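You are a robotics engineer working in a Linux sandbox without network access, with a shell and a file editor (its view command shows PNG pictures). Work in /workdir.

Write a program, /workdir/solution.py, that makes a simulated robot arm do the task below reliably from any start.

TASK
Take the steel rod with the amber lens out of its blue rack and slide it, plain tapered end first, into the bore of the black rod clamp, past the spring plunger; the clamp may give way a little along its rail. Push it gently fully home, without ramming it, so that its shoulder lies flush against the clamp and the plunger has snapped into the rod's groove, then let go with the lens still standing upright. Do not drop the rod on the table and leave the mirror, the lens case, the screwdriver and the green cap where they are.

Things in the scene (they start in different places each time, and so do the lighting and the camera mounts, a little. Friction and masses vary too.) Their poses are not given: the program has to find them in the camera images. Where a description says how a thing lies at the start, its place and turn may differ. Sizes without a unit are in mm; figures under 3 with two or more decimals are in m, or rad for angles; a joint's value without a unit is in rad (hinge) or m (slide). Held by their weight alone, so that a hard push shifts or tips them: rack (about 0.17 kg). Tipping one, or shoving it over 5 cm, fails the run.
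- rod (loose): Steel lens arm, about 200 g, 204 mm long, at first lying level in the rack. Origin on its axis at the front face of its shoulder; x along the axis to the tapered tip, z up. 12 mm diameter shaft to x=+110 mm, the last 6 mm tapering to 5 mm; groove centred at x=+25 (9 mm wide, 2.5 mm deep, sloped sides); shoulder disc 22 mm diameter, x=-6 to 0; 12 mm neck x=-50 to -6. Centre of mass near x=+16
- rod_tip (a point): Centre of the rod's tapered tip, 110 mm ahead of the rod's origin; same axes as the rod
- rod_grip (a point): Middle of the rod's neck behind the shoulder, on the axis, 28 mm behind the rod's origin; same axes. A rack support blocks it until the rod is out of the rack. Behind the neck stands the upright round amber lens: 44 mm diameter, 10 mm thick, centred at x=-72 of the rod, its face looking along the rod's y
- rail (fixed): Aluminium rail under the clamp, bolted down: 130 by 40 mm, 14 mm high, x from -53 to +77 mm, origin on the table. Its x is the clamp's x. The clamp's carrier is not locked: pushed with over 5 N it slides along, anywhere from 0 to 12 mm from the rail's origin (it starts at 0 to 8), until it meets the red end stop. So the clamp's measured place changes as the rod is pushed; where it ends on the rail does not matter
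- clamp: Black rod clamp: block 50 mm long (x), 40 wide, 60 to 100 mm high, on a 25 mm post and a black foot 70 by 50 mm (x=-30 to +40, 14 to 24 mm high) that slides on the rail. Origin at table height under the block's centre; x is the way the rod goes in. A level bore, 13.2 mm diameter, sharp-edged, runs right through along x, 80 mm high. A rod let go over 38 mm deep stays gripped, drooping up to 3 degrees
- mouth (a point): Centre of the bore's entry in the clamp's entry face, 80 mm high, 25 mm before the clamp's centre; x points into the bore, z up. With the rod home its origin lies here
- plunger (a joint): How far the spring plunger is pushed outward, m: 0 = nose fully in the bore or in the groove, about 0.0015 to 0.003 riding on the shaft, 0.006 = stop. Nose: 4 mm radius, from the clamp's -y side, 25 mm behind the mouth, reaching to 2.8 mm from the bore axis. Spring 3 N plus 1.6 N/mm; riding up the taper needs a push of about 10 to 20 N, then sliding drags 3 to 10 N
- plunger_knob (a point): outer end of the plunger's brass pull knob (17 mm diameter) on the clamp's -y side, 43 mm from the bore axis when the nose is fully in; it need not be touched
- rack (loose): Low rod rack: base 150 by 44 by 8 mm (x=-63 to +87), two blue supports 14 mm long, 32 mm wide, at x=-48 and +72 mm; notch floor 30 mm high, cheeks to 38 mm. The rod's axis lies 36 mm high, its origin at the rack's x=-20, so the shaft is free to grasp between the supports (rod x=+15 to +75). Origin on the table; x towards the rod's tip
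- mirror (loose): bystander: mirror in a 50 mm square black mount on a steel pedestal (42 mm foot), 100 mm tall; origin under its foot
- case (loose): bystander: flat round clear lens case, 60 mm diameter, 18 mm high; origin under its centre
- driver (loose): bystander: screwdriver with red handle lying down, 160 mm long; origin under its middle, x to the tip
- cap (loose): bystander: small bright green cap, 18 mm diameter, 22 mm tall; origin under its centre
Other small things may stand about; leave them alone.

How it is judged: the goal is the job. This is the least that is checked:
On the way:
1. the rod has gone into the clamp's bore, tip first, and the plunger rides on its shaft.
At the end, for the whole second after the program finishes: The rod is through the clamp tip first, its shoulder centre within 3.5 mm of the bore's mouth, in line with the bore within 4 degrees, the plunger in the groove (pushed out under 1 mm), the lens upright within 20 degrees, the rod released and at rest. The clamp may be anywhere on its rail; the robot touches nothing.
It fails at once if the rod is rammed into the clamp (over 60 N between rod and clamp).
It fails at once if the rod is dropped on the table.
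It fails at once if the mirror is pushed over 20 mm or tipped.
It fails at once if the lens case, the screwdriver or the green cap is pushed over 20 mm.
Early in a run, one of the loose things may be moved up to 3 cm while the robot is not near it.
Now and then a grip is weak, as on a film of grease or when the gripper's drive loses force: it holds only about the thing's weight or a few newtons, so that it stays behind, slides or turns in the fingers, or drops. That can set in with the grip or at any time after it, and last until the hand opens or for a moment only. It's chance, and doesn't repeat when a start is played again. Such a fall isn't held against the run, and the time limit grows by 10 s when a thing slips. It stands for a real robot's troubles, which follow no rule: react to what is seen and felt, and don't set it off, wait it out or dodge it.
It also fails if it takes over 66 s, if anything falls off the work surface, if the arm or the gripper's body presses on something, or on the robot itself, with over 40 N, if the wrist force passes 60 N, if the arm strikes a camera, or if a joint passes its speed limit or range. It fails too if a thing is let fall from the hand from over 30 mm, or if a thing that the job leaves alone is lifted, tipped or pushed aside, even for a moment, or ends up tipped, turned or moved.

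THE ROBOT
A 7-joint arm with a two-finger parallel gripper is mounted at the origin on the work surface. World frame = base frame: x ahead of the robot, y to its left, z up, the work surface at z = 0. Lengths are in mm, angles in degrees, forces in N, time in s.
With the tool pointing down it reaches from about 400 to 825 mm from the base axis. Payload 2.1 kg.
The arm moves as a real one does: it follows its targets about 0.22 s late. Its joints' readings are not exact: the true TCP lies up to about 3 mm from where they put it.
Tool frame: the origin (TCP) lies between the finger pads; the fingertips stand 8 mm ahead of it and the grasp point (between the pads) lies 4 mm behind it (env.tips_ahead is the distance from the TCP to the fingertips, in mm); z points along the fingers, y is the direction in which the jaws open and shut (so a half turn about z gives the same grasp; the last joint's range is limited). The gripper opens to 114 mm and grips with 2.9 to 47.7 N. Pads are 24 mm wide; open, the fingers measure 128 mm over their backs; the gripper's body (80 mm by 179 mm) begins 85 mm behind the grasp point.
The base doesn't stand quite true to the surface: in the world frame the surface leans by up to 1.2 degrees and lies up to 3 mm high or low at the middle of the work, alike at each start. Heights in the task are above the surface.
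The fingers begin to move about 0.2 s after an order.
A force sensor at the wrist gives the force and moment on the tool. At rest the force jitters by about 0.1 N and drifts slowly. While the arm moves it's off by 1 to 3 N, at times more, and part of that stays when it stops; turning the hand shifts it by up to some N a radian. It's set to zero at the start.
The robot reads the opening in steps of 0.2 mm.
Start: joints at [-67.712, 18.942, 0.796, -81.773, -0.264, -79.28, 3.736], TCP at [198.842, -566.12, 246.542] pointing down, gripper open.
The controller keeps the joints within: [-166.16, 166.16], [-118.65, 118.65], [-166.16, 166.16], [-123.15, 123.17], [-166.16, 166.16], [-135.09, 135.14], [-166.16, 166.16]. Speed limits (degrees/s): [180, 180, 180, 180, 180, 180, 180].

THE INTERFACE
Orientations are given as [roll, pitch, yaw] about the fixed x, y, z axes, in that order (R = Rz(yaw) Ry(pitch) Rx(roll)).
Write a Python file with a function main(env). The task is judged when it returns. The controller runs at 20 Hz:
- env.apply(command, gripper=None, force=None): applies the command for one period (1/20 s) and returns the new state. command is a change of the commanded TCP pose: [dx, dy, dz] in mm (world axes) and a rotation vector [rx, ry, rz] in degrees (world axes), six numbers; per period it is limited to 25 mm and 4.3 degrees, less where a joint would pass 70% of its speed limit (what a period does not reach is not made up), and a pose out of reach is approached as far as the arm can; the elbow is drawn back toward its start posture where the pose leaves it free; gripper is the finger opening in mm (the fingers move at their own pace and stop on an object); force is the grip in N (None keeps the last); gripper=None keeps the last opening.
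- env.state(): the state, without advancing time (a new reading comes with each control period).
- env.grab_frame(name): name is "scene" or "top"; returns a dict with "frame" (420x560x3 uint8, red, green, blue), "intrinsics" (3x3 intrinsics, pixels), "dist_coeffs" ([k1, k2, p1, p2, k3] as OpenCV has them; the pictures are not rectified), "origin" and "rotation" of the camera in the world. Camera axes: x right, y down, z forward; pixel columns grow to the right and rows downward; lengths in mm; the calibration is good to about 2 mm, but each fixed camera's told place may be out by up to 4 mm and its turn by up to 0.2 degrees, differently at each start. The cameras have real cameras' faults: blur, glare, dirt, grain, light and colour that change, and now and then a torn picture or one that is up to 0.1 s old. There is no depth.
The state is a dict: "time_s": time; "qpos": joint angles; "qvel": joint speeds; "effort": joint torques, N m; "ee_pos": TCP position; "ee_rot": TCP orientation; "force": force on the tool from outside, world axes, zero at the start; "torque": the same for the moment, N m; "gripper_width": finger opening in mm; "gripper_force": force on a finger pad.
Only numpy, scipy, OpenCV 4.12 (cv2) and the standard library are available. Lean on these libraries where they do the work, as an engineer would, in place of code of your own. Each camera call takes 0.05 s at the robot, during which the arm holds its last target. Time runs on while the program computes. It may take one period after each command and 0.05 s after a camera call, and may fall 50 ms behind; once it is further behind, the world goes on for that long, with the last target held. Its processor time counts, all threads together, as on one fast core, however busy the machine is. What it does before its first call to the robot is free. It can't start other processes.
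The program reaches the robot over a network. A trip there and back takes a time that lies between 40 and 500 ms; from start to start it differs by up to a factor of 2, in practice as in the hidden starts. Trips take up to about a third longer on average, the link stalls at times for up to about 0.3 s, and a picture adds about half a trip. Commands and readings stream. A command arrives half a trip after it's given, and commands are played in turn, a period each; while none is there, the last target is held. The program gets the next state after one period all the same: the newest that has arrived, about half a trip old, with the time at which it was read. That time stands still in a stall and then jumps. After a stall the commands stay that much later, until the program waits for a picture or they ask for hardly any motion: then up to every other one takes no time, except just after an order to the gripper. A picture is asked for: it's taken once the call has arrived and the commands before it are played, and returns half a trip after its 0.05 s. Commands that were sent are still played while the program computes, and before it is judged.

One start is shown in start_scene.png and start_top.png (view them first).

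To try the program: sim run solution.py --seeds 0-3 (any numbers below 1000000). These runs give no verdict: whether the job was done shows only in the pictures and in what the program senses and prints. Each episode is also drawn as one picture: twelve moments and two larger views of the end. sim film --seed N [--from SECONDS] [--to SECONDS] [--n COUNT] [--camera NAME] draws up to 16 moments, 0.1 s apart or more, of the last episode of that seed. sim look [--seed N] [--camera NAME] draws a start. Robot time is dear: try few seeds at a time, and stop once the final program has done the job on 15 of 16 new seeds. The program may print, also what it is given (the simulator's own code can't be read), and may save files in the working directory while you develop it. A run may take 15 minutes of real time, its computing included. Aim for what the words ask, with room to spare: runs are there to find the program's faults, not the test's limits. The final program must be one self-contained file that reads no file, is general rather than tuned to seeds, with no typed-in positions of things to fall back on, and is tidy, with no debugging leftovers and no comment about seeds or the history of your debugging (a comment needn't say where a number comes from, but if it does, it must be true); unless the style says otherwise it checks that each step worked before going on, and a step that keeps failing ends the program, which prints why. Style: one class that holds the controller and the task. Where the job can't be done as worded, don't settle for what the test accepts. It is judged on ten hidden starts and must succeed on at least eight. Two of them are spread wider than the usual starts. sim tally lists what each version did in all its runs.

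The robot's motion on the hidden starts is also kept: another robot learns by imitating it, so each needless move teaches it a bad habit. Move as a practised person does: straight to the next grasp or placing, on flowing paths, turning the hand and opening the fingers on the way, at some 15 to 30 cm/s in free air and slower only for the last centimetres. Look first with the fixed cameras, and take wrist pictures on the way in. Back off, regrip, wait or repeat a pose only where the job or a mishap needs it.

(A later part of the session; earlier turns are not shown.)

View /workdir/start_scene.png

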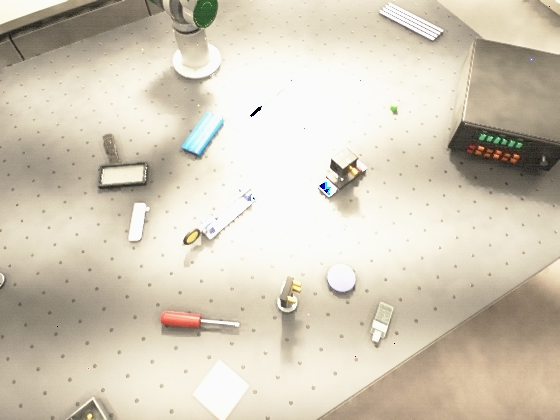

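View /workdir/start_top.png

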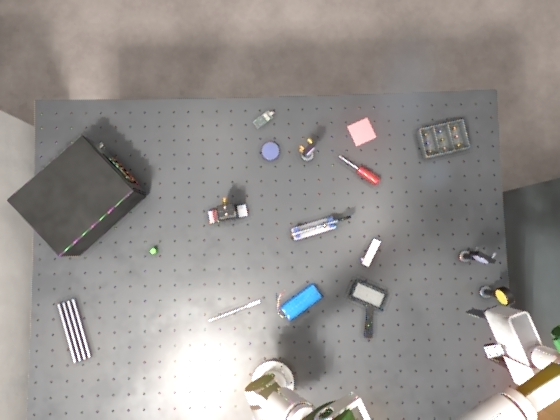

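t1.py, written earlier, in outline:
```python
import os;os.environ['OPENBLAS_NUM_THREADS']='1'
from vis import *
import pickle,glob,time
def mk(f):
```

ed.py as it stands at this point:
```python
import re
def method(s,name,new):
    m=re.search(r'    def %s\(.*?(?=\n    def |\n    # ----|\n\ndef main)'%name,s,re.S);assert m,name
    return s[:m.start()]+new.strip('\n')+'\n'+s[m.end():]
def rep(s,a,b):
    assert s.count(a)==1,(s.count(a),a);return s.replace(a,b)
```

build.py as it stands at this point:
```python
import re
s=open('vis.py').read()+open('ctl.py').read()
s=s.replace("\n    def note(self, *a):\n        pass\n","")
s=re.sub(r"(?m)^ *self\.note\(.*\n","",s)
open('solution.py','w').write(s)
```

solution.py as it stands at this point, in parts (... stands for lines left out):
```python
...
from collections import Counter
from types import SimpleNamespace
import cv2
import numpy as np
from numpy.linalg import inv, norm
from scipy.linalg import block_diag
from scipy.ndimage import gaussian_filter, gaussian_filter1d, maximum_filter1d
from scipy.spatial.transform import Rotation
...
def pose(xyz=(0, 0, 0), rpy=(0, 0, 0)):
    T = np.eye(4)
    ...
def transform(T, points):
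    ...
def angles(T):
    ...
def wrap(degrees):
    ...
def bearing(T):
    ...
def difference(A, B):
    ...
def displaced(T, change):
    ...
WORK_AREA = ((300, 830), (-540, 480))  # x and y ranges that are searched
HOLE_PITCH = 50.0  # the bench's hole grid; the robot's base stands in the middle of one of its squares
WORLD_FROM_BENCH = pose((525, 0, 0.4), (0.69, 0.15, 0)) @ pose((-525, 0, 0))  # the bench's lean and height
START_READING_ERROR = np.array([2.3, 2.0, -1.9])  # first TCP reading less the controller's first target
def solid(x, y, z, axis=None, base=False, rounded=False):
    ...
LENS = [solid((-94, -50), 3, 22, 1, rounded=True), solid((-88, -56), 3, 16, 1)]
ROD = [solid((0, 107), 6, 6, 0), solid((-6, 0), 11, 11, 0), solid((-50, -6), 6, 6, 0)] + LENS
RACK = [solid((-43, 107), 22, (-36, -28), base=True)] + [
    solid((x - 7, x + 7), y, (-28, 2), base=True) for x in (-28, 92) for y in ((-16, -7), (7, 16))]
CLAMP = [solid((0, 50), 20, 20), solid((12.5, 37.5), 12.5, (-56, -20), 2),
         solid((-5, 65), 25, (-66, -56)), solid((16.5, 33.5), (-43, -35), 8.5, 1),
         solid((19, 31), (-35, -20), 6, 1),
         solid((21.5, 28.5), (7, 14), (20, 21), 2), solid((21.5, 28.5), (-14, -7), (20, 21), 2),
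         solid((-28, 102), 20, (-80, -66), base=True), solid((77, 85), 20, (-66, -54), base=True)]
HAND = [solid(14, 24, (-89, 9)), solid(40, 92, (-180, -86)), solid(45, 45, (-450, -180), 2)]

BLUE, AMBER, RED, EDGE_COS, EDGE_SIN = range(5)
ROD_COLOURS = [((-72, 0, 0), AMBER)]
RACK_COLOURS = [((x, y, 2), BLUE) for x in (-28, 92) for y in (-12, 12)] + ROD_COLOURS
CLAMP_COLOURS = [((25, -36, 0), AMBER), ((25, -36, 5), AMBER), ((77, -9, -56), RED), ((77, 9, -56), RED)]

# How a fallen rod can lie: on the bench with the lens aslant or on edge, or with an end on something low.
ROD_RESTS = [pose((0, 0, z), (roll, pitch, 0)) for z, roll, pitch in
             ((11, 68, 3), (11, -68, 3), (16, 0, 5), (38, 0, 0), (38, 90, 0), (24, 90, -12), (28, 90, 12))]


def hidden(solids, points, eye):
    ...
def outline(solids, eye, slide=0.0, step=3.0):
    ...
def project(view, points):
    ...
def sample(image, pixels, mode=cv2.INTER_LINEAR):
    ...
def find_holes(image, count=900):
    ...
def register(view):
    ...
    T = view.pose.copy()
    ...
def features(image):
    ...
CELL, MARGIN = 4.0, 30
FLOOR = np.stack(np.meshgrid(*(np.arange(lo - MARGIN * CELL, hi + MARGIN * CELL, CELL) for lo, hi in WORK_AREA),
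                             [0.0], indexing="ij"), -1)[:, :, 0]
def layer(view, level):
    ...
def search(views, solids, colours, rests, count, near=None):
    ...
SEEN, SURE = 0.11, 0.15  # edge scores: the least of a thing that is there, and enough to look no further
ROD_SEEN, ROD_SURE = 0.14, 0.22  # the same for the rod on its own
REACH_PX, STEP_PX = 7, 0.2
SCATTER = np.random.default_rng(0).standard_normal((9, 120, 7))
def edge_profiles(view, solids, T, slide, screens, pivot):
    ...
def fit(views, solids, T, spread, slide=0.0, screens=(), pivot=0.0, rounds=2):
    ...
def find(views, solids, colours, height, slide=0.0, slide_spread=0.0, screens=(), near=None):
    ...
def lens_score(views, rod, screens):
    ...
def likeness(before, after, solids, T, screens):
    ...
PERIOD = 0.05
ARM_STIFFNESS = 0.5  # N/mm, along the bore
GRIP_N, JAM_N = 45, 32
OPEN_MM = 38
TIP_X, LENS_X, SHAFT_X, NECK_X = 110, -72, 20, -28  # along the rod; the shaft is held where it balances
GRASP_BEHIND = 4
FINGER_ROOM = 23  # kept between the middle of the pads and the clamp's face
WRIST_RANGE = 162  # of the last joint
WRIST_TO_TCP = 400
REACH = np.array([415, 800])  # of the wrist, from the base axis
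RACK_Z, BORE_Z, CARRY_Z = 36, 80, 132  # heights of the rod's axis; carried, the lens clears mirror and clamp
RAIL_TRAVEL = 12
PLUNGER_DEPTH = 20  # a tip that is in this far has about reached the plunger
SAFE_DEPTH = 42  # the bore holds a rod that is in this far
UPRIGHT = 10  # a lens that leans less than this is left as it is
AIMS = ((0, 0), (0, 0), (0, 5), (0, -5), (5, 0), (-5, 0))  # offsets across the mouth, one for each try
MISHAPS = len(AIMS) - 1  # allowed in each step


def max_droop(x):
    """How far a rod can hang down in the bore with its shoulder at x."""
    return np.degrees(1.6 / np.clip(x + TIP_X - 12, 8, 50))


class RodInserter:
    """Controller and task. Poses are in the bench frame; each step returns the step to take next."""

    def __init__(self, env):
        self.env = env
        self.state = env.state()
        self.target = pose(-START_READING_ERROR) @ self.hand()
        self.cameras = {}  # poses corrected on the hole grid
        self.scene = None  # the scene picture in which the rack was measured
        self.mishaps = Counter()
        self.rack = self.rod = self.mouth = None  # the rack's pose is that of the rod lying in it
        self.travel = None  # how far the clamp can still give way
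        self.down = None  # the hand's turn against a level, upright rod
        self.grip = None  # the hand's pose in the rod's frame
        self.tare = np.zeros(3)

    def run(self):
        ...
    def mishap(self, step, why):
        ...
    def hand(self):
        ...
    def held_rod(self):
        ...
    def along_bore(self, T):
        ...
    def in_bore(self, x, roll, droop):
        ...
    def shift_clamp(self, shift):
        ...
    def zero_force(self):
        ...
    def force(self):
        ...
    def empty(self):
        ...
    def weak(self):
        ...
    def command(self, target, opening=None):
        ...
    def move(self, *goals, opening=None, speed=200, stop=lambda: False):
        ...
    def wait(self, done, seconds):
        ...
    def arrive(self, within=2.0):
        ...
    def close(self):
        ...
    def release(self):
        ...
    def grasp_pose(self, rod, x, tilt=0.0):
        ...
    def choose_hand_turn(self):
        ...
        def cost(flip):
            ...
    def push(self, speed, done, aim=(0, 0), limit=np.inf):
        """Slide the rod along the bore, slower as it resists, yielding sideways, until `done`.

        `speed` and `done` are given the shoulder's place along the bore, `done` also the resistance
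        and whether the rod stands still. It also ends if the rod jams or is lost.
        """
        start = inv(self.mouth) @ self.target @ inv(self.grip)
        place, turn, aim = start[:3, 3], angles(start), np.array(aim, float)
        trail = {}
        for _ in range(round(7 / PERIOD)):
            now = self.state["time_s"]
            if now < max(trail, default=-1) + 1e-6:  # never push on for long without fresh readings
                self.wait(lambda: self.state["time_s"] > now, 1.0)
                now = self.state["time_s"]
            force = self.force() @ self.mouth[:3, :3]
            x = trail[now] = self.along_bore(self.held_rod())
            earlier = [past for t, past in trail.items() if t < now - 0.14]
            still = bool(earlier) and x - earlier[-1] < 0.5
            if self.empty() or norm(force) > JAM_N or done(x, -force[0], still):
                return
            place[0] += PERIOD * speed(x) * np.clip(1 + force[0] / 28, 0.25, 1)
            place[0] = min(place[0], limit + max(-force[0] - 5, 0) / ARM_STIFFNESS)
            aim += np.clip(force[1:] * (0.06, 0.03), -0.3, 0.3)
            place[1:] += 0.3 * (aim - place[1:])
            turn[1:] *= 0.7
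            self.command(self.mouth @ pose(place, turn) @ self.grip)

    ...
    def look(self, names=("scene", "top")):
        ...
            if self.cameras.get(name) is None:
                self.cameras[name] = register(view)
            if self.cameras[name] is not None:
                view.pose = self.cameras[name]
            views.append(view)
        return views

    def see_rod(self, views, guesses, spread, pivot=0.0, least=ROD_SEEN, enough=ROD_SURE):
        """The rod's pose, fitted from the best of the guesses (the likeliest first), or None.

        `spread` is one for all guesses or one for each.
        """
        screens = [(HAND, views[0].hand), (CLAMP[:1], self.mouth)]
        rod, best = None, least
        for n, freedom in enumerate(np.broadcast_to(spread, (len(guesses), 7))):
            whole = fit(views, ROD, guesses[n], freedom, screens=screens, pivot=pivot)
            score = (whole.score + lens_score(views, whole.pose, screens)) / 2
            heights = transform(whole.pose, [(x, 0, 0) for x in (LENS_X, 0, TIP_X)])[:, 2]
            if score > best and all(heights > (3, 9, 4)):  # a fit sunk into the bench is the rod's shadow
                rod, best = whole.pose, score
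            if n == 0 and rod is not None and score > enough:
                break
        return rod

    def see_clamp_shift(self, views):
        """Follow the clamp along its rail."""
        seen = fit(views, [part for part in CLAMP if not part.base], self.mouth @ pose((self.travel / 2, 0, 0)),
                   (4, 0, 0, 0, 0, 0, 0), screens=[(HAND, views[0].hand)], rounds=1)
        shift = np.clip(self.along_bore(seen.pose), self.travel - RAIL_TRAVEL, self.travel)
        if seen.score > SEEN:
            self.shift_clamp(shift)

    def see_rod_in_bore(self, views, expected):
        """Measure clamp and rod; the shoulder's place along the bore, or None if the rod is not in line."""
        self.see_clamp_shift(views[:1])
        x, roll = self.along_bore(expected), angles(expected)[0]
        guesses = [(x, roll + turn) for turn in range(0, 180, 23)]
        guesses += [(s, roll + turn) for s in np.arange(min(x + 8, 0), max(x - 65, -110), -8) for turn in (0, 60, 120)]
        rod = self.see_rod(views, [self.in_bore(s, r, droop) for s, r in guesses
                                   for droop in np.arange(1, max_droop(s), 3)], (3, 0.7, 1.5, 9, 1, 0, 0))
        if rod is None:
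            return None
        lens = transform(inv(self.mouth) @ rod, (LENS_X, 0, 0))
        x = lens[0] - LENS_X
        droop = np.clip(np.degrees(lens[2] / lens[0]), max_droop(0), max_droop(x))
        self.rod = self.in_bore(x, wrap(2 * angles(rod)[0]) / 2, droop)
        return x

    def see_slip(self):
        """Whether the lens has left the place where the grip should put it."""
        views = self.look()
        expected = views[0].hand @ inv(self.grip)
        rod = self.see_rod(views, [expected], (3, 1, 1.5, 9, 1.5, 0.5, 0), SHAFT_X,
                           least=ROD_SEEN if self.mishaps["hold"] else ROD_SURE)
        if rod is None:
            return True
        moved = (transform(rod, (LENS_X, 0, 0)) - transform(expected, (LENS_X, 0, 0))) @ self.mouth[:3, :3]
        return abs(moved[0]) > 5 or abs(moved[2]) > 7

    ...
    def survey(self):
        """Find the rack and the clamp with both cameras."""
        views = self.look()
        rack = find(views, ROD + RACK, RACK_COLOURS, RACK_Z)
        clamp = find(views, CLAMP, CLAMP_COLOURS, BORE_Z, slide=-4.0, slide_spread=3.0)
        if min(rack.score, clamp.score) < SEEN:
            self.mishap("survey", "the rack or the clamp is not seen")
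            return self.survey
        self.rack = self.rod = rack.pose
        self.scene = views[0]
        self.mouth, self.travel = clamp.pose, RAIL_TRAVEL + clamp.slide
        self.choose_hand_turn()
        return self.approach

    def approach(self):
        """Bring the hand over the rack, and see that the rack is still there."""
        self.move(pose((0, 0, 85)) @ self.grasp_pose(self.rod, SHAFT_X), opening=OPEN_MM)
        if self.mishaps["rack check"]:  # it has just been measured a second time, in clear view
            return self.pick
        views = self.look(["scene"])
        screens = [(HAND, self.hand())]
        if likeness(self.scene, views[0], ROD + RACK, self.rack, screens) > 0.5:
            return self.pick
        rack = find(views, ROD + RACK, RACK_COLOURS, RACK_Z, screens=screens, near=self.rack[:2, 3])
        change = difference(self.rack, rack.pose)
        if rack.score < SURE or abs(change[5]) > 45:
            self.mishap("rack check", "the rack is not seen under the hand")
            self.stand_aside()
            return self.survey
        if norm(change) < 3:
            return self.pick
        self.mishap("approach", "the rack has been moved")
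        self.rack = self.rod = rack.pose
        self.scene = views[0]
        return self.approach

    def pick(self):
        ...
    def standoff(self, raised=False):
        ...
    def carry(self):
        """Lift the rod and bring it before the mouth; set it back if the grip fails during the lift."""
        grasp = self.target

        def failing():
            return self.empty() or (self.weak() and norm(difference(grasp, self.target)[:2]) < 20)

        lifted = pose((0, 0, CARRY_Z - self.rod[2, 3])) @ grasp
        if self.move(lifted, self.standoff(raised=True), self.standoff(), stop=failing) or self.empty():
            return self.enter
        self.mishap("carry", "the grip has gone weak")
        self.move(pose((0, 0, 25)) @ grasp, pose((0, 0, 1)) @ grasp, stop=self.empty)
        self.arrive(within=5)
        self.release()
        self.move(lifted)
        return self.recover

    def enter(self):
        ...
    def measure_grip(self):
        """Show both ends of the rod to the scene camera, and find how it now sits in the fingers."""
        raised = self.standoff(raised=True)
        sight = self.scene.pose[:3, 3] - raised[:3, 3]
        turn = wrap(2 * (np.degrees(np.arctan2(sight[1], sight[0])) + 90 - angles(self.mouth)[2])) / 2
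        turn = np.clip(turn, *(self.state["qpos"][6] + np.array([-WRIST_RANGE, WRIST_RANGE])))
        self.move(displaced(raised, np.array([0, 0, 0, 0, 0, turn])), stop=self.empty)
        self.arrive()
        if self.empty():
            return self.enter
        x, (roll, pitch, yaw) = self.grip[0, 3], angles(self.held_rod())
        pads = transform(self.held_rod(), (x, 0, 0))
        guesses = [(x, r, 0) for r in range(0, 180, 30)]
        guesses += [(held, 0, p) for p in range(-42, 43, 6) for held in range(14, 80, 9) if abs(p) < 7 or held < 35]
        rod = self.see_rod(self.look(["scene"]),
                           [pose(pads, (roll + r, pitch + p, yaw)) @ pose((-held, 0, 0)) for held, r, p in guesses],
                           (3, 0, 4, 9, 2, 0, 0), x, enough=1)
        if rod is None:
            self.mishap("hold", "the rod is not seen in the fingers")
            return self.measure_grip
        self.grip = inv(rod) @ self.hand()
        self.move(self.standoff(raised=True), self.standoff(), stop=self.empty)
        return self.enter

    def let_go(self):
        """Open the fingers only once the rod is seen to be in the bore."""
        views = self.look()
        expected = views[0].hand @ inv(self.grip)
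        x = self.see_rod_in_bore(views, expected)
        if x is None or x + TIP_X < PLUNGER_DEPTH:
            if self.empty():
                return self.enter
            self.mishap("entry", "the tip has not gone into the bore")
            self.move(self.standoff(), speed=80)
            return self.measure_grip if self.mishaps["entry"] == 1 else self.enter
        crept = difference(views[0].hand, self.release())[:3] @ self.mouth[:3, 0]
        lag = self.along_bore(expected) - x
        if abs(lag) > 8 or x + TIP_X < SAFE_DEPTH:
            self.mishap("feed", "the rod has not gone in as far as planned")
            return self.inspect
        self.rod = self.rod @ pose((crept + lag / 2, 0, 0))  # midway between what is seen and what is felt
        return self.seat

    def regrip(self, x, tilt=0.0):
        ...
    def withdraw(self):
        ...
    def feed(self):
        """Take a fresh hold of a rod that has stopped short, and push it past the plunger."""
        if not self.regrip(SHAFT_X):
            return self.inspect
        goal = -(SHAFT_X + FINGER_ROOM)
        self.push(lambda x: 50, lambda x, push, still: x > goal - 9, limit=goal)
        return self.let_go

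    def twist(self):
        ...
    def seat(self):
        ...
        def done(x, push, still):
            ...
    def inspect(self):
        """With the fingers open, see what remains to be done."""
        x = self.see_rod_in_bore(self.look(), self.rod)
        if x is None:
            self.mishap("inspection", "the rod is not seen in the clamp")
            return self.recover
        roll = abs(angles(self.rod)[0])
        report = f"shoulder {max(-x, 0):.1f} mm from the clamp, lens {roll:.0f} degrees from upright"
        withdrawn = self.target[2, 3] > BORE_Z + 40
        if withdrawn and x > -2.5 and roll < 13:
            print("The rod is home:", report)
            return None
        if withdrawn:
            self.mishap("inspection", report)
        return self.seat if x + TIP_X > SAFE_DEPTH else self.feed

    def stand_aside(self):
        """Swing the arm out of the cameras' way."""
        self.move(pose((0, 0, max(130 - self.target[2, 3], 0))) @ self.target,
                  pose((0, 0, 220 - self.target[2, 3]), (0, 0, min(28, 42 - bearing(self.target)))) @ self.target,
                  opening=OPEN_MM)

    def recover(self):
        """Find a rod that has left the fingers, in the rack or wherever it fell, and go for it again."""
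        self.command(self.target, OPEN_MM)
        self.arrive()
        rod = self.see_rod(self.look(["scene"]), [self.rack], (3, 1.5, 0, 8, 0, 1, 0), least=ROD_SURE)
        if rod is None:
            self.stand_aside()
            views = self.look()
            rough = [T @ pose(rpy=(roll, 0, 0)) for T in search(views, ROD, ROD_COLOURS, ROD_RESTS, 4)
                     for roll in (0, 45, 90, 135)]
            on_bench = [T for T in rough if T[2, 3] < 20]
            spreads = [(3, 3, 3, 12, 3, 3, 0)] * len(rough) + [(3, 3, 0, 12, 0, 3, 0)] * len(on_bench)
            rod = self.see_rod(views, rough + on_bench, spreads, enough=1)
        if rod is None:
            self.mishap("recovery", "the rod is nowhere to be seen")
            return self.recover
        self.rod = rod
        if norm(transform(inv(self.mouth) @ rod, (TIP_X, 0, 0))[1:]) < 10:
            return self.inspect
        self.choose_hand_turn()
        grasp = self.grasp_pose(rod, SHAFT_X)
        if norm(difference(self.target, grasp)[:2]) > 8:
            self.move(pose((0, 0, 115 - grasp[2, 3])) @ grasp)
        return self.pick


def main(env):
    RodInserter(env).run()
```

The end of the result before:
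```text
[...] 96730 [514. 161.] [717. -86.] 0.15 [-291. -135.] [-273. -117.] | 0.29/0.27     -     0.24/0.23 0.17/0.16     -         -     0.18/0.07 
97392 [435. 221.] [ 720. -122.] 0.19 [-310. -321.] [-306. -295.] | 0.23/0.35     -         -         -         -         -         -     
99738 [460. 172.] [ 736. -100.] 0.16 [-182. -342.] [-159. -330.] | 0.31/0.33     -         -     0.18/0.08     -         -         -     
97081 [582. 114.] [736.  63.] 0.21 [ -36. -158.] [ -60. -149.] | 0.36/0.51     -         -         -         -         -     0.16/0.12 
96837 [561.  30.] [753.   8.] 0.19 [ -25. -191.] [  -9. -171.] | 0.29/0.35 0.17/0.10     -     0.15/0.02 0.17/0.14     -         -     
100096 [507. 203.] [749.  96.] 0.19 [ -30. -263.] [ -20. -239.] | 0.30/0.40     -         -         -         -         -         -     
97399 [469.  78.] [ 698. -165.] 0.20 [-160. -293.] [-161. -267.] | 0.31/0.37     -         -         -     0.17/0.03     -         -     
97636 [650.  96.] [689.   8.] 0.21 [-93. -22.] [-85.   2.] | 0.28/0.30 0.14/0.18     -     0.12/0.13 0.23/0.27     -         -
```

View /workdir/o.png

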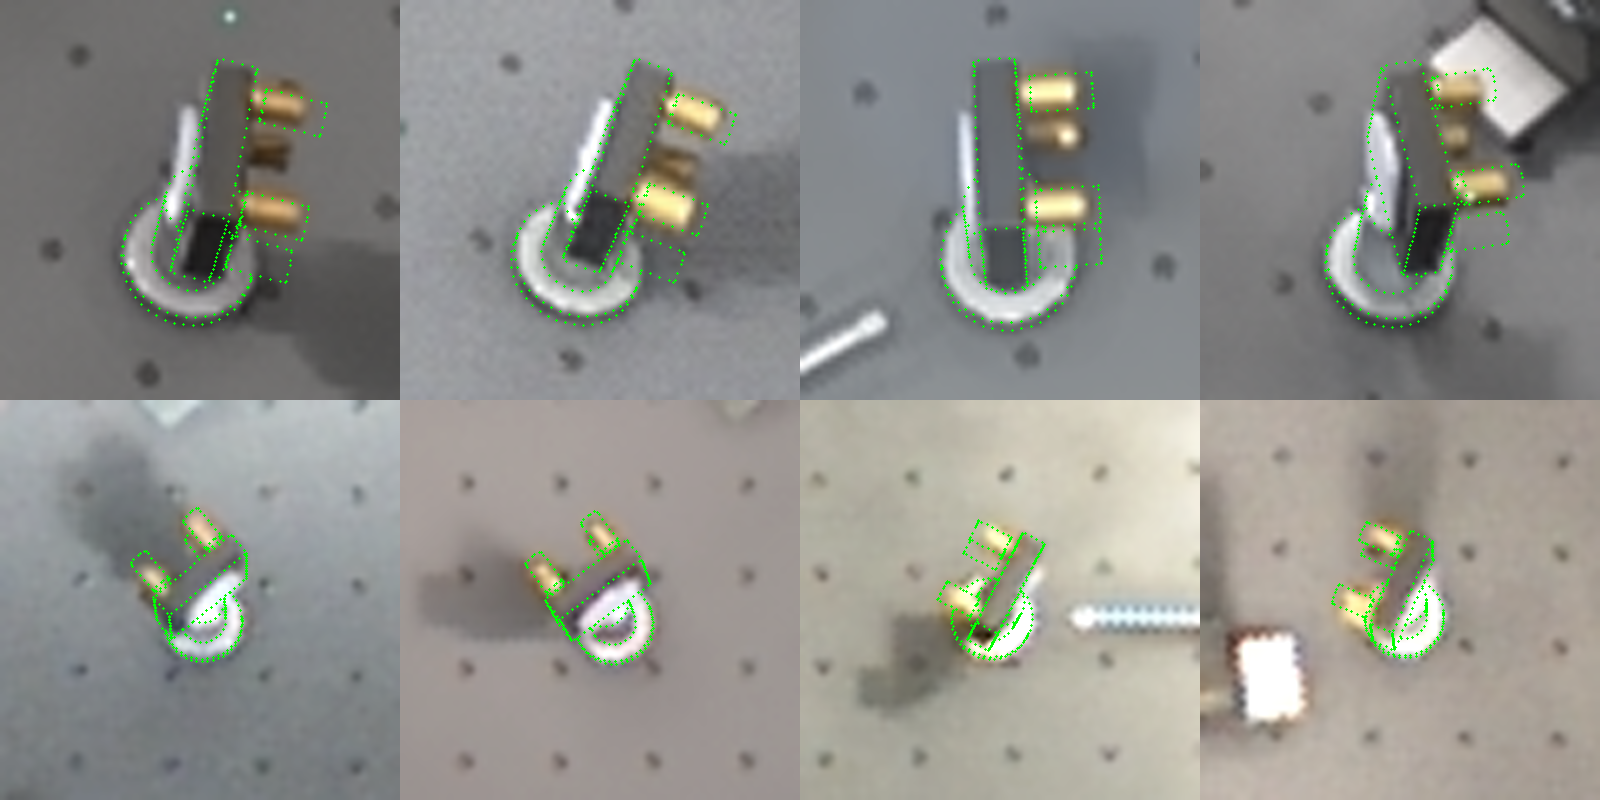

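```bash
cd /workdir; cat > t10.py <<'E'
from t1 import *
import sys
for fn in sorted(glob.glob('data/r_*'),key=os.path.getmtime)[-int(sys.argv[1]):]:
    L,FR,M=pickle.load(open(fn,'rb'))
    mkv=lambda V:[SimpleNamespace(**{**v,'image':v['image'].astype('f4')},layers={}) for v in V]
    rod=[f for f in FR if f[0]=='approach'][-1][5]
    r=fit(mkv(FR[-1][2]),RACK,rod,(3,4,0,0,0,3,0),rounds=3);d=inv(rod)@r.pose
    C=[l for l in L if l[0]=='carry'];P=np.array([transform(inv(WORLD_FROM_BENCH@rod),l[1]['ee_pos']) for l in C[:30]]);P=P[P[:,2]<5]
    F=np.array([l[1]['force']@M[:3,0] for l in L if l[0]=='enter'])
    print(fn[7:-4],'rack',transform(d,(20,0,0))[:2]-(20,0),angles(d)[2].round(1),'hand y',np.r_[P[0,1],P[:,1].min(),P[:,1].max()],'x',np.ptp(P[:,0]).round(1),'peak',(F[8]-F.min()).round(1))
E
python3 t10.py 30
```

```text
98803 rack [0.64 4.96] -0.7 hand y [-0.75 -0.75  4.56] x 1.3 peak 6.0
96493 rack [0.54 3.29] -0.7 hand y [-0.07 -0.07  3.53] x 1.3 peak 5.1
97130 rack [0.67 5.06] -0.7 hand y [-0.57 -0.57  3.01] x 0.1 peak 5.3
100349 rack [0.1  1.05] -0.8 hand y [0.39 0.37 1.58] x 1.1 peak 1.3
99150 rack [ 0.4 10. ] 12.8 hand y [-0.17 -0.17  3.18] x 1.4 peak 5.7
99900 rack [-1.3   5.04] -0.5 hand y [-1.11 -1.11  3.68] x 1.2 peak 10.9
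100019 rack [-0.1   5.75] -0.7 hand y [-0.71 -0.71  4.74] x 0.2 peak 5.1
98517 rack [-0.86  5.75] -0.9 hand y [-1.15 -1.15  5.26] x 0.7 peak 5.8
96590 rack [0.35 2.87] -0.8 hand y [-0.   -0.02  4.44] x 2.4 peak 5.1
96455 rack [-0.85  7.82] -1.5 hand y [-1.05 -1.05  2.3 ] x 1.7 peak 6.0
97178 rack [1.59 2.11] -0.6 hand y [-0.04 -0.05  1.93] x 4.3 peak 6.0
100268 rack [1.19 3.3 ] 0.0 hand y [-0.35 -0.35  4.07] x 2.1 peak 5.1
96680 rack [0.04 1.48] -0.6 hand y [0.35 0.35 2.52] x 2.2 peak 6.2
96730 rack [1.2  2.18] -0.1 hand y [0.16 0.16 2.83] x 2.2 peak 5.3
97392 rack [0.01 1.63] -0.2 hand y [0.78 0.78 1.97] x 0.7 peak 6.4
99738 rack [3.34 6.14] 1.4 hand y [-0.33 -0.33  2.95] x 2.2 peak 5.8
97081 rack [1.28 3.48] -0.6 hand y [-0.33 -0.33  3.35] x 1.7 peak 5.5
96837 rack [ 6.35 12.57] 3.4 hand y [-0.06 -0.06  2.26] x 1.8 peak 6.8
100096 rack [6.93 8.44] 0.3 hand y [-0.02 -0.02  2.7 ] x 1.1 peak 5.0
97399 rack [-0.09  1.48] 0.0 hand y [0.84 0.78 1.71] x 0.6 peak 11.4
97636 rack [ 0.83 10.48] -0.5 hand y [-0.34 -1.73  2.75] x 0.7 peak 9.7
```

```bash
cd /workdir; python3 - <<'E'
from ed import *
v=open('vis.py').read()
v=rep(v,"HAND = [","""MIRROR = [solid(21, 21, (0, 7), 2), solid(12, 12, (7, 50), 2), solid(6, 25, (50, 100)),
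          solid((8, 25), (12, 22), (87, 97), 0), solid((8, 25), (-22, -12), (87, 97), 0)]
HAND = [""")
v=rep(v,"CLAMP_COLOURS = ","MIRROR_COLOURS = [((18, y, 95), AMBER) for y in (-17, 17)]\nCLAMP_COLOURS = ")
open('vis.py','w').write(v)
s=open('ctl.py').read()
s=rep(s,"class RodInserter",'''def blocks_path(mirror):
    """Whether the mirror's head, posed in the mouth's frame, is where the rod or the fingers have to pass."""
    x, y, _ = transform(mirror, [(a, b, 0) for a in (-6, 10, 25) for b in (-25, -8, 8, 25)]).T
    return any((-220 < x) & (x < 0) & (abs(y) < np.where(x > -120, 24, 11)))


class RodInserter''')
s=rep(s,"        self.rack = self.rod = rack.pose\n        self.scene = views[0]\n        self.mouth",'''        mirror = find(views, MIRROR, MIRROR_COLOURS, 0)
        if mirror.score > SURE and blocks_path(inv(clamp.pose) @ mirror.pose):
            raise RuntimeError("the mirror stands in the way to the bore, and it must not be moved")
        self.rack = self.rod = rack.pose
        self.scene = views[0]
        self.mouth''')
s=rep(s,"least=ROD_SEEN, enough=ROD_SURE):","least=ROD_SEEN, likely=0):")
s=rep(s,"guesses (the likeliest first), or None.","guesses, or None.")
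s=rep(s,"or one for each.\n","or one for each. A sure fit among the first `likely` guesses\n        spares trying the others.\n")
s=rep(s,"if n == 0 and rod is not None and score > enough:","if n + 1 == likely and best > ROD_SURE:")
s=s.replace(", enough=1)",")")
s=rep(s,'''    def see_clamp_shift''','''    def swung(self, hand):
        """The rod as it should sit in the hand, and as it would after turning between the pads."""
        return [hand @ pose(rpy=(0, pitch, 0)) @ inv(self.grip) for pitch in (0, -8, 8, -16, 16, -24, 24)]

    def see_clamp_shift''')
s=rep(s,"def see_rod_in_bore(self, views, expected):","def see_rod_in_bore(self, views, likely, least=ROD_SEEN):")
s=rep(s,"self.along_bore(expected), angles(expected)[0]\n        guesses","self.along_bore(likely[0]), angles(likely[0])[0]\n        guesses")
s=rep(s,'''        rod = self.see_rod(views, [self.in_bore(s, r, droop) for s, r in guesses
                                   for droop in np.arange(1, max_droop(s), 3)], (3, 0.7, 1.5, 9, 1, 0, 0))''','''        others = [self.in_bore(s, r, droop) for s, r in guesses for droop in np.arange(1, max_droop(s), 3)]
        rod = self.see_rod(views, likely + others, (3, 0.7, 1.5, 9, 1, 0, 0), least=least, likely=len(likely))''')
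s=rep(s,"        self.rod = self.in_bore(x, wrap","        if abs(lens[2] - np.radians(droop) * lens[0]) > 15:\n            return None\n        self.rod = self.in_bore(x, wrap")
s=rep(s,"self.see_rod_in_bore(views, expected)","self.see_rod_in_bore(views, self.swung(views[0].hand))")
s=rep(s,"self.look(), self.rod)","self.look(), [self.rod])")
s=rep(s,"self.see_rod(views, [expected],","self.see_rod(views, self.swung(views[0].hand),")
s=rep(s,"        self.tare = np.zeros(3)\n","        self.tare = np.zeros(3)\n        self.resistance = 0.0  # the most that was felt in the last push\n")
s=rep(s,"        trail = {}\n","        trail, self.resistance = {}, 0.0\n")
s=rep(s,"            x = trail[now]","            self.resistance = max(self.resistance, -force[0])\n            x = trail[now]")
s=rep(s,"is seen to be in the bore","is seen and felt to be in the bore")
s=rep(s,"if x is None or x + TIP_X < PLUNGER_DEPTH:","if x is None or x + TIP_X < PLUNGER_DEPTH or (x + TIP_X > SAFE_DEPTH and self.resistance < 2.5):")
s=rep(s,'''            return self.inspect
        goal =''','''            return self.seek
        goal =''')
s=rep(s,'''before):
            return self.inspect''','''before):
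            return self.seek''')
s=rep(s,'''not seen in the clamp")
            return self.recover''','''not seen in the clamp")
            return self.seek''')
s=method(s,'recover','''
    def recover(self):
        """The rod has left the fingers: see if it lies in the rack."""
        self.command(self.target, OPEN_MM)
        self.arrive()
        views = self.look(["scene"])
        rod = self.see_rod(views, [self.rack @ pose((0, y, 0)) for y in (0, -5, 5)], (3, 1.5, 0, 8, 0, 1, 0),
                           least=0.8 * ROD_SURE)
        return self.seek if rod is None else self.go_for(rod)

    def seek(self):
        """With the arm out of the way, find the rod: still in the bore, or wherever it fell."""
        self.stand_aside()
        views = self.look()
        if self.rod[2, 3] > BORE_Z - 25 and self.see_rod_in_bore(views, [self.rod], ROD_SURE) is not None:
            self.move(pose((0, 0, 90)) @ self.grasp_pose(self.rod, NECK_X))
            self.arrive(within=8)
            return self.inspect
        rough = [T @ pose(rpy=(roll, 0, 0)) for T in search(views, ROD, ROD_COLOURS, ROD_RESTS, 4)
                 for roll in (0, 45, 90, 135)]
        level = [T for T in rough if T[2, 3] < 20] + [self.rack @ pose(rpy=(roll, 0, 0)) for roll in range(0, 180, 30)]
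        spreads = [(3, 3, 3, 12, 3, 3, 0)] * len(rough) + [(3, 3, 0, 12, 0, 3, 0)] * len(level)
        rod = self.see_rod(views, rough + level, spreads)
        if rod is None:
            self.mishap("recovery", "the rod is nowhere to be seen")
            return self.seek
        return self.go_for(rod)

    def go_for(self, rod):
        self.rod = rod
        self.choose_hand_turn()
        grasp = self.grasp_pose(rod, SHAFT_X)
        if norm(difference(self.target, grasp)[:2]) > 8:
            self.move(pose((0, 0, 115 - grasp[2, 3])) @ grasp)
        return self.pick
''')
s=rep(s,'''        lifted = pose((0, 0, CARRY_Z - self.rod[2, 3])) @ grasp
        if self.move(lifted, self.standoff(raised=True), self.standoff(), stop=failing) or self.empty():
''','''        # The arm sways towards its base as it starts to rise, which would drag the rack along.
        eased = pose((*2 * grasp[:2, 3] / norm(grasp[:2, 3]), 10)) @ grasp
        lifted = pose((0, 0, CARRY_Z - self.rod[2, 3])) @ grasp
        carried = (self.move(eased, speed=25, stop=failing)
                   and self.move(lifted, self.standoff(raised=True), self.standoff(), stop=failing))
        if carried or self.empty():
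''')
open('ctl.py','w').write(s)
E
python3 build.py; awk 'length>120' solution.py; cat vis.py ctl.py dev.py > e.py; for k in 107 8 10 14; do sim run e.py --seeds $k|grep -v -e drawn -e ' run$'; done; rm data/r_97636.pkl; python3 t10.py 3
```

```text
seed 107: stopped at 0.23 s: the program stopped with an error, or used up its computing time (0.23 s)
  peaks (forces smoothed over 0.04 s; joint_speed as a share of its limit): {'wrist_N': 0.12, 'joint_speed': 0.0}
  printed:
    Traceback (most recent call last):
      File "/workdir/e.py", line 936, in main
        def main(env): Dev(env).run()
                       ~~~~~~~~~~~~^^
    AttributeError: 'Dev' object has no attribute 'M0'
      0.2 survey 0.20 0.25 -4.11
    Traceback (most recent call last):
      File "/workdir/e.py", line 647, in survey
        raise RuntimeError("the mirror stands in the way to the bore, and it must not be moved")
    RuntimeError: the mirror stands in the way to the bore, and it must not be moved
    
    data/r_97636.pkl survey 0.0
seed 8: ran (22.55 s, 2.31 s of it while the program computed)
  peaks (forces smoothed over 0.04 s; joint_speed as a share of its limit): {'wrist_N': 11.37, 'joint_speed': 0.41}
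  printed:
      0.3 survey 0.24 0.26 -6.91
    5.7 s, carry: the grip has gone weak
      8.3 see 2.00 0.31
      13.6 see 6.00 0.31
      13.6 slip 2.25 1.19 0.48
      15.8 clamp 2.57 5.09 0.20
      15.8 see 6.00 0.28
      15.8 inbore -49.75 -47.61 0.30 1.32 -4.58
      19.5 seat -0.58 2.52
      21.2 clamp -0.29 0.00 0.17
      21.2 see 0.00 0.30
      21.2 inbore 0.51 -2.82 -0.28 -1.54 -3.18
    The rod is home: shoulder 0.0 mm from the clamp, lens 3 degrees from upright
    data/r_98517.pkl survey 0.0 approach 0.3 pick 4.1 carry 5.5 recover 7.9 pick 8.3 carry 9.8 enter 13.1 let_go 15.5 seat 16.7 inspect 21.0
seed 10: ran (17.41 s, 2.28 s of it while the program computed)
  peaks (forces smoothed over 0.04 s; joint_speed as a share of its limit): {'wrist_N': 12.45, 'joint_speed': 0.4}
  printed:
      0.2 survey 0.25 0.24 -4.16
      8.2 see 6.00 0.40
      8.2 slip -0.21 2.77 -0.79
      10.4 clamp -0.84 7.84 0.18
      10.4 see 6.00 0.35
      10.4 inbore -49.33 -44.92 0.19 0.50 0.90
      14.1 seat 6.44 8.68
      15.8 clamp 0.00 0.00 0.22
      15.8 see 0.00 0.38
      15.8 inbore -0.85 -2.23 -0.82 -1.30 3.18
    The rod is home: shoulder 0.8 mm from the clamp, lens 3 degrees from upright
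    data/r_100019.pkl survey 0.0 approach 0.2 pick 4.0 carry 5.4 enter 7.7 let_go 10.1 seat 11.1 inspect 15.6
seed 14: ran (17.45 s, 1.07 s of it while the program computed)
  peaks (forces smoothed over 0.04 s; joint_speed as a share of its limit): {'wrist_N': 12.44, 'joint_speed': 0.45}
  printed:
      0.2 survey 0.16 0.25 -5.03
      8.5 see 6.00 0.28
      8.5 slip 0.88 2.45 -4.74
      10.7 clamp 1.06 6.97 0.13
      10.7 see 6.00 0.22
      10.7 inbore -45.16 -46.02 3.33 9.09 -6.16
      14.4 seat 8.02 5.91
      16.1 clamp -0.32 0.00 0.12
      16.1 see 0.00 0.23
      16.1 inbore -1.10 0.32 0.92 2.85 -8.57
    The rod is home: shoulder 1.1 mm from the clamp, lens 9 degrees from upright
    data/r_96730.pkl survey 0.0 approach 0.2 pick 4.3 carry 5.7 enter 8.0 let_go 10.5 seat 11.5 inspect 15.9
98517 rack [-0.38 -3.31] 0.0 hand y [-1.23 -2.44  2.04] x 0.7 peak 5.7
100019 rack [-0.13  3.79] -0.5 hand y [-0.71 -0.98  2.16] x 0.1 peak 5.0
96730 rack [0.9  1.35] 0.4 hand y [ 0.17 -0.77  1.27] x 1.6 peak 5.9
```

```bash
cd /workdir; grep -n -e note -e DBG -i -e seed solution.py; sim run solution.py --seeds 200-207
```

```text
seed 200: ran (18.94 s, 2.87 s of it while the program computed)
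  peaks (forces smoothed over 0.04 s; joint_speed as a share of its limit): {'wrist_N': 11.41, 'joint_speed': 0.25}
  printed:
    The rod is home: shoulder 0.0 mm from the clamp, lens 1 degrees from upright
seed 201: ran (18.36 s, 2.05 s of it while the program computed)
  peaks (forces smoothed over 0.04 s; joint_speed as a share of its limit): {'wrist_N': 12.4, 'joint_speed': 0.25}
  printed:
    The rod is home: shoulder 0.0 mm from the clamp, lens 6 degrees from upright
seed 202: ran (18.07 s, 2.31 s of it while the program computed)
  peaks (forces smoothed over 0.04 s; joint_speed as a share of its limit): {'wrist_N': 11.75, 'joint_speed': 0.42}
  printed:
    The rod is home: shoulder 0.0 mm from the clamp, lens 2 degrees from upright
seed 203: ran (18.74 s, 2.13 s of it while the program computed)
  peaks (forces smoothed over 0.04 s; joint_speed as a share of its limit): {'wrist_N': 12.17, 'joint_speed': 0.31}
  printed:
    The rod is home: shoulder 0.0 mm from the clamp, lens 3 degrees from upright
seed 204: ran (18.07 s, 1.93 s of it while the program computed)
  peaks (forces smoothed over 0.04 s; joint_speed as a share of its limit): {'wrist_N': 12.33, 'joint_speed': 0.5}
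  printed:
    The rod is home: shoulder 0.0 mm from the clamp, lens 1 degrees from upright
seed 205: ran (17.61 s, 1.93 s of it while the program computed)
  peaks (forces smoothed over 0.04 s; joint_speed as a share of its limit): {'wrist_N': 11.04, 'joint_speed': 0.34}
  printed:
    The rod is home: shoulder 0.4 mm from the clamp, lens 3 degrees from upright
seed 206: ran (19.04 s, 2.18 s of it while the program computed)
  peaks (forces smoothed over 0.04 s; joint_speed as a share of its limit): {'wrist_N': 11.85, 'joint_speed': 0.26}
  printed:
    12.8 s, seat: the grip has gone weak
    The rod is home: shoulder 0.1 mm from the clamp, lens 6 degrees from upright
seed 207: ran (18.62 s, 2.54 s of it while the program computed)
  peaks (forces smoothed over 0.04 s; joint_speed as a share of its limit): {'wrist_N': 11.6, 'joint_speed': 0.36}
  printed:
    The rod is home: shoulder 0.0 mm from the clamp, lens 3 degrees from upright
seed 200 drawn, picture: /workdir/pics/film_60_200.png
seed 201 drawn, picture: /workdir/pics/film_60_201.png
seed 202 drawn, picture: /workdir/pics/film_60_202.png
seed 203 drawn, picture: /workdir/pics/film_60_203.png
seed 204 drawn, picture: /workdir/pics/film_60_204.png
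seed 205 drawn, picture: /workdir/pics/film_60_205.png
seed 206 drawn, picture: /workdir/pics/film_60_206.png
seed 207 drawn, picture: /workdir/pics/film_60_207.png
8 run
```

```bash
cd /workdir; sim run solution.py --seeds 208-215 | grep -v drawn; sim tally | tail -3; python3 -c "
import cv2,numpy as np,glob
T=[]
for s in range(200,216):
    a=cv2.imread(glob.glob('pics/film_*_%d.png'%s)[0])[740:1060,740:1060];a=cv2.resize(a,None,fx=1.55,fy=1.55,interpolation=cv2.INTER_CUBIC);cv2.putText(a,str(s),(5,485),0,.8,(0,255,255),2);T.append(a)
cv2.imwrite('o.png',np.vstack([np.hstack(T[i:i+4]) for i in(0,4,8,12)]))"
```

View /workdir/o.png

```text
seed 208: ran (17.92 s, 1.7 s of it while the program computed)
  peaks (forces smoothed over 0.04 s; joint_speed as a share of its limit): {'wrist_N': 12.51, 'joint_speed': 0.22}
  printed:
    The rod is home: shoulder 0.0 mm from the clamp, lens 5 degrees from upright
seed 209: ran (18.55 s, 1.97 s of it while the program computed)
  peaks (forces smoothed over 0.04 s; joint_speed as a share of its limit): {'wrist_N': 12.41, 'joint_speed': 0.35}
  printed:
    The rod is home: shoulder 0.4 mm from the clamp, lens 2 degrees from upright
seed 210: ran (17.47 s, 1.64 s of it while the program computed)
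  peaks (forces smoothed over 0.04 s; joint_speed as a share of its limit): {'wrist_N': 12.13, 'joint_speed': 0.32}
  printed:
    The rod is home: shoulder 0.0 mm from the clamp, lens 2 degrees from upright
seed 211: ran (24.07 s, 2.75 s of it while the program computed)
  peaks (forces smoothed over 0.04 s; joint_speed as a share of its limit): {'wrist_N': 12.17, 'joint_speed': 0.23}
  printed:
    7.1 s, carry: the grip has gone weak
    The rod is home: shoulder 0.0 mm from the clamp, lens 5 degrees from upright
seed 212: ran (17.66 s, 1.75 s of it while the program computed)
  peaks (forces smoothed over 0.04 s; joint_speed as a share of its limit): {'wrist_N': 11.65, 'joint_speed': 0.35}
  printed:
    The rod is home: shoulder 0.4 mm from the clamp, lens 4 degrees from upright
seed 213: ran (22.0 s, 2.96 s of it while the program computed)
  peaks (forces smoothed over 0.04 s; joint_speed as a share of its limit): {'wrist_N': 12.02, 'joint_speed': 0.35}
  printed:
    8.8 s, hold: the rod has moved in the fingers
    The rod is home: shoulder 0.0 mm from the clamp, lens 4 degrees from upright
seed 214: ran (19.45 s, 1.93 s of it while the program computed)
  peaks (forces smoothed over 0.04 s; joint_speed as a share of its limit): {'wrist_N': 15.28, 'joint_speed': 0.27}
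  printed:
    The rod is home: shoulder 0.0 mm from the clamp, lens 1 degrees from upright
seed 215: ran (17.24 s, 1.82 s of it while the program computed)
  peaks (forces smoothed over 0.04 s; joint_speed as a share of its limit): {'wrist_N': 11.66, 'joint_speed': 0.24}
  printed:
    The rod is home: shoulder 0.0 mm from the clamp, lens 8 degrees from upright
8 run
version 14, e.py: 1 runs, on seeds 107; peak wrist force 14 N, highest fall 0 mm, largest shift of a thing to be left alone 16 mm
version 15, e.py: 4 runs, on seeds 8,10,14,107; peak wrist force 12 N, highest fall 0 mm, largest shift of a thing to be left alone 4 mm
version 16, solution.py as it stands: 16 runs, on seeds 200-215; peak wrist force 15 N, highest fall 0 mm, largest shift of a thing to be left alone 7 mm
```

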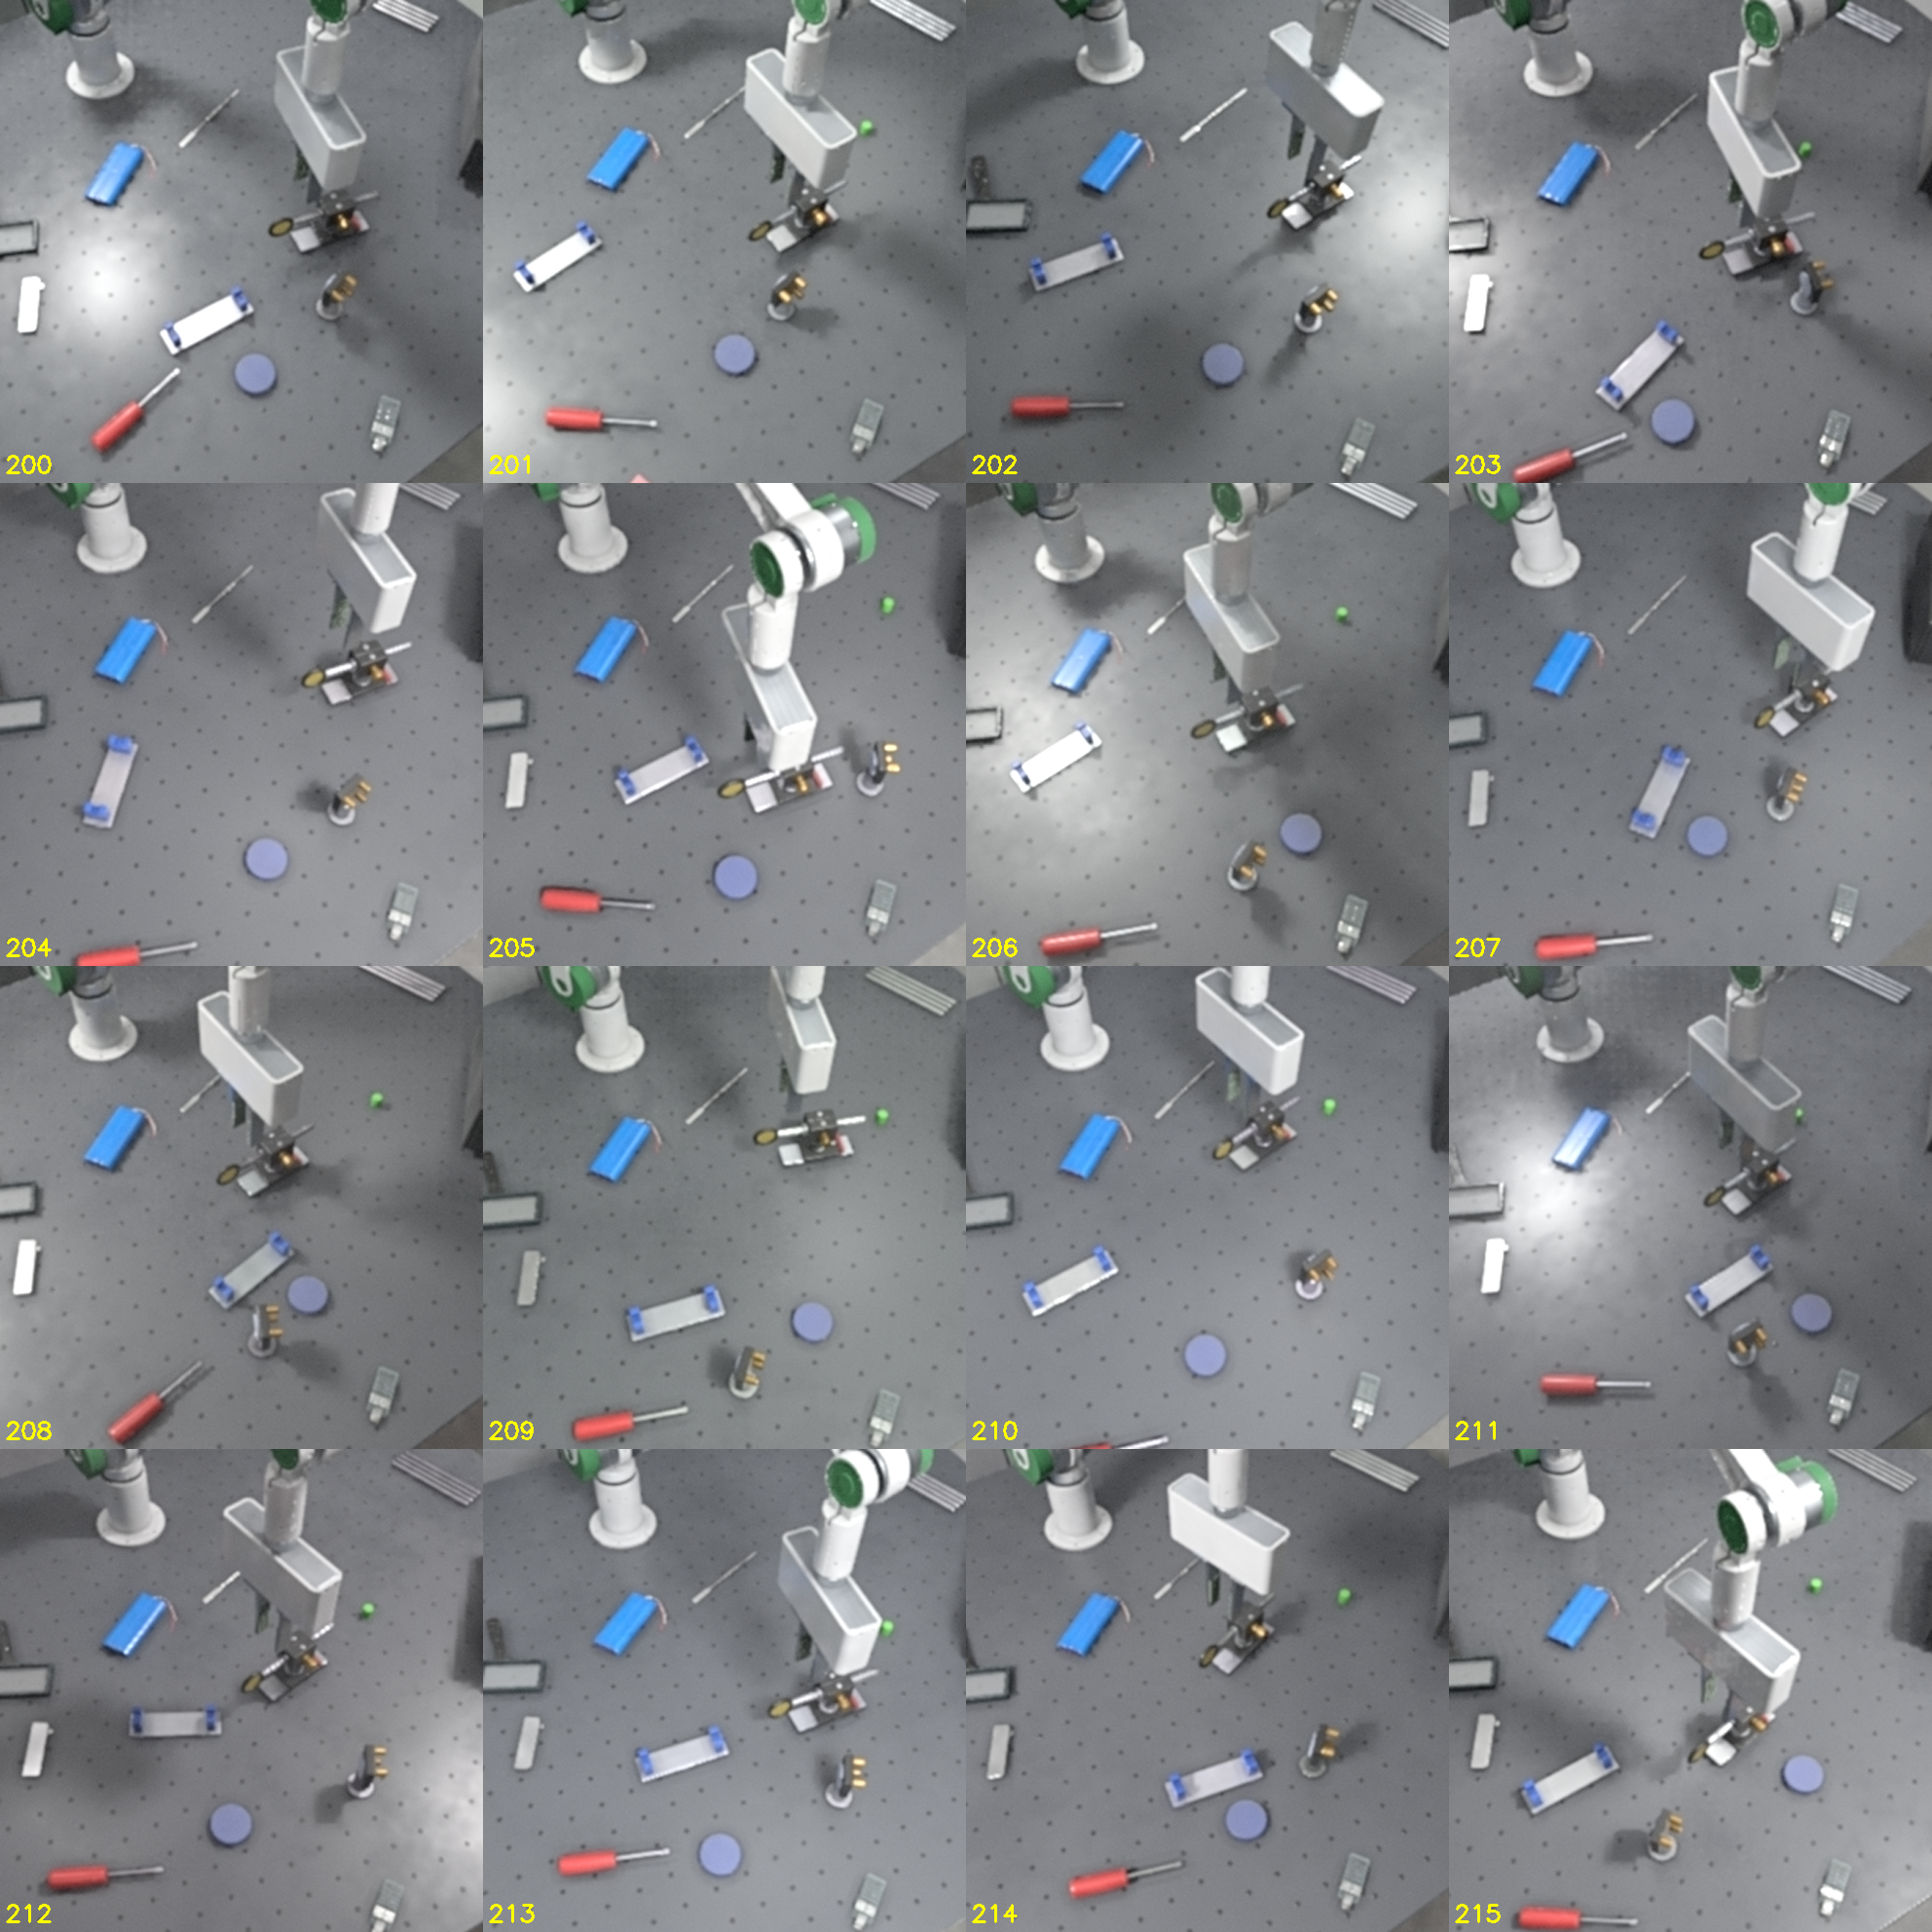

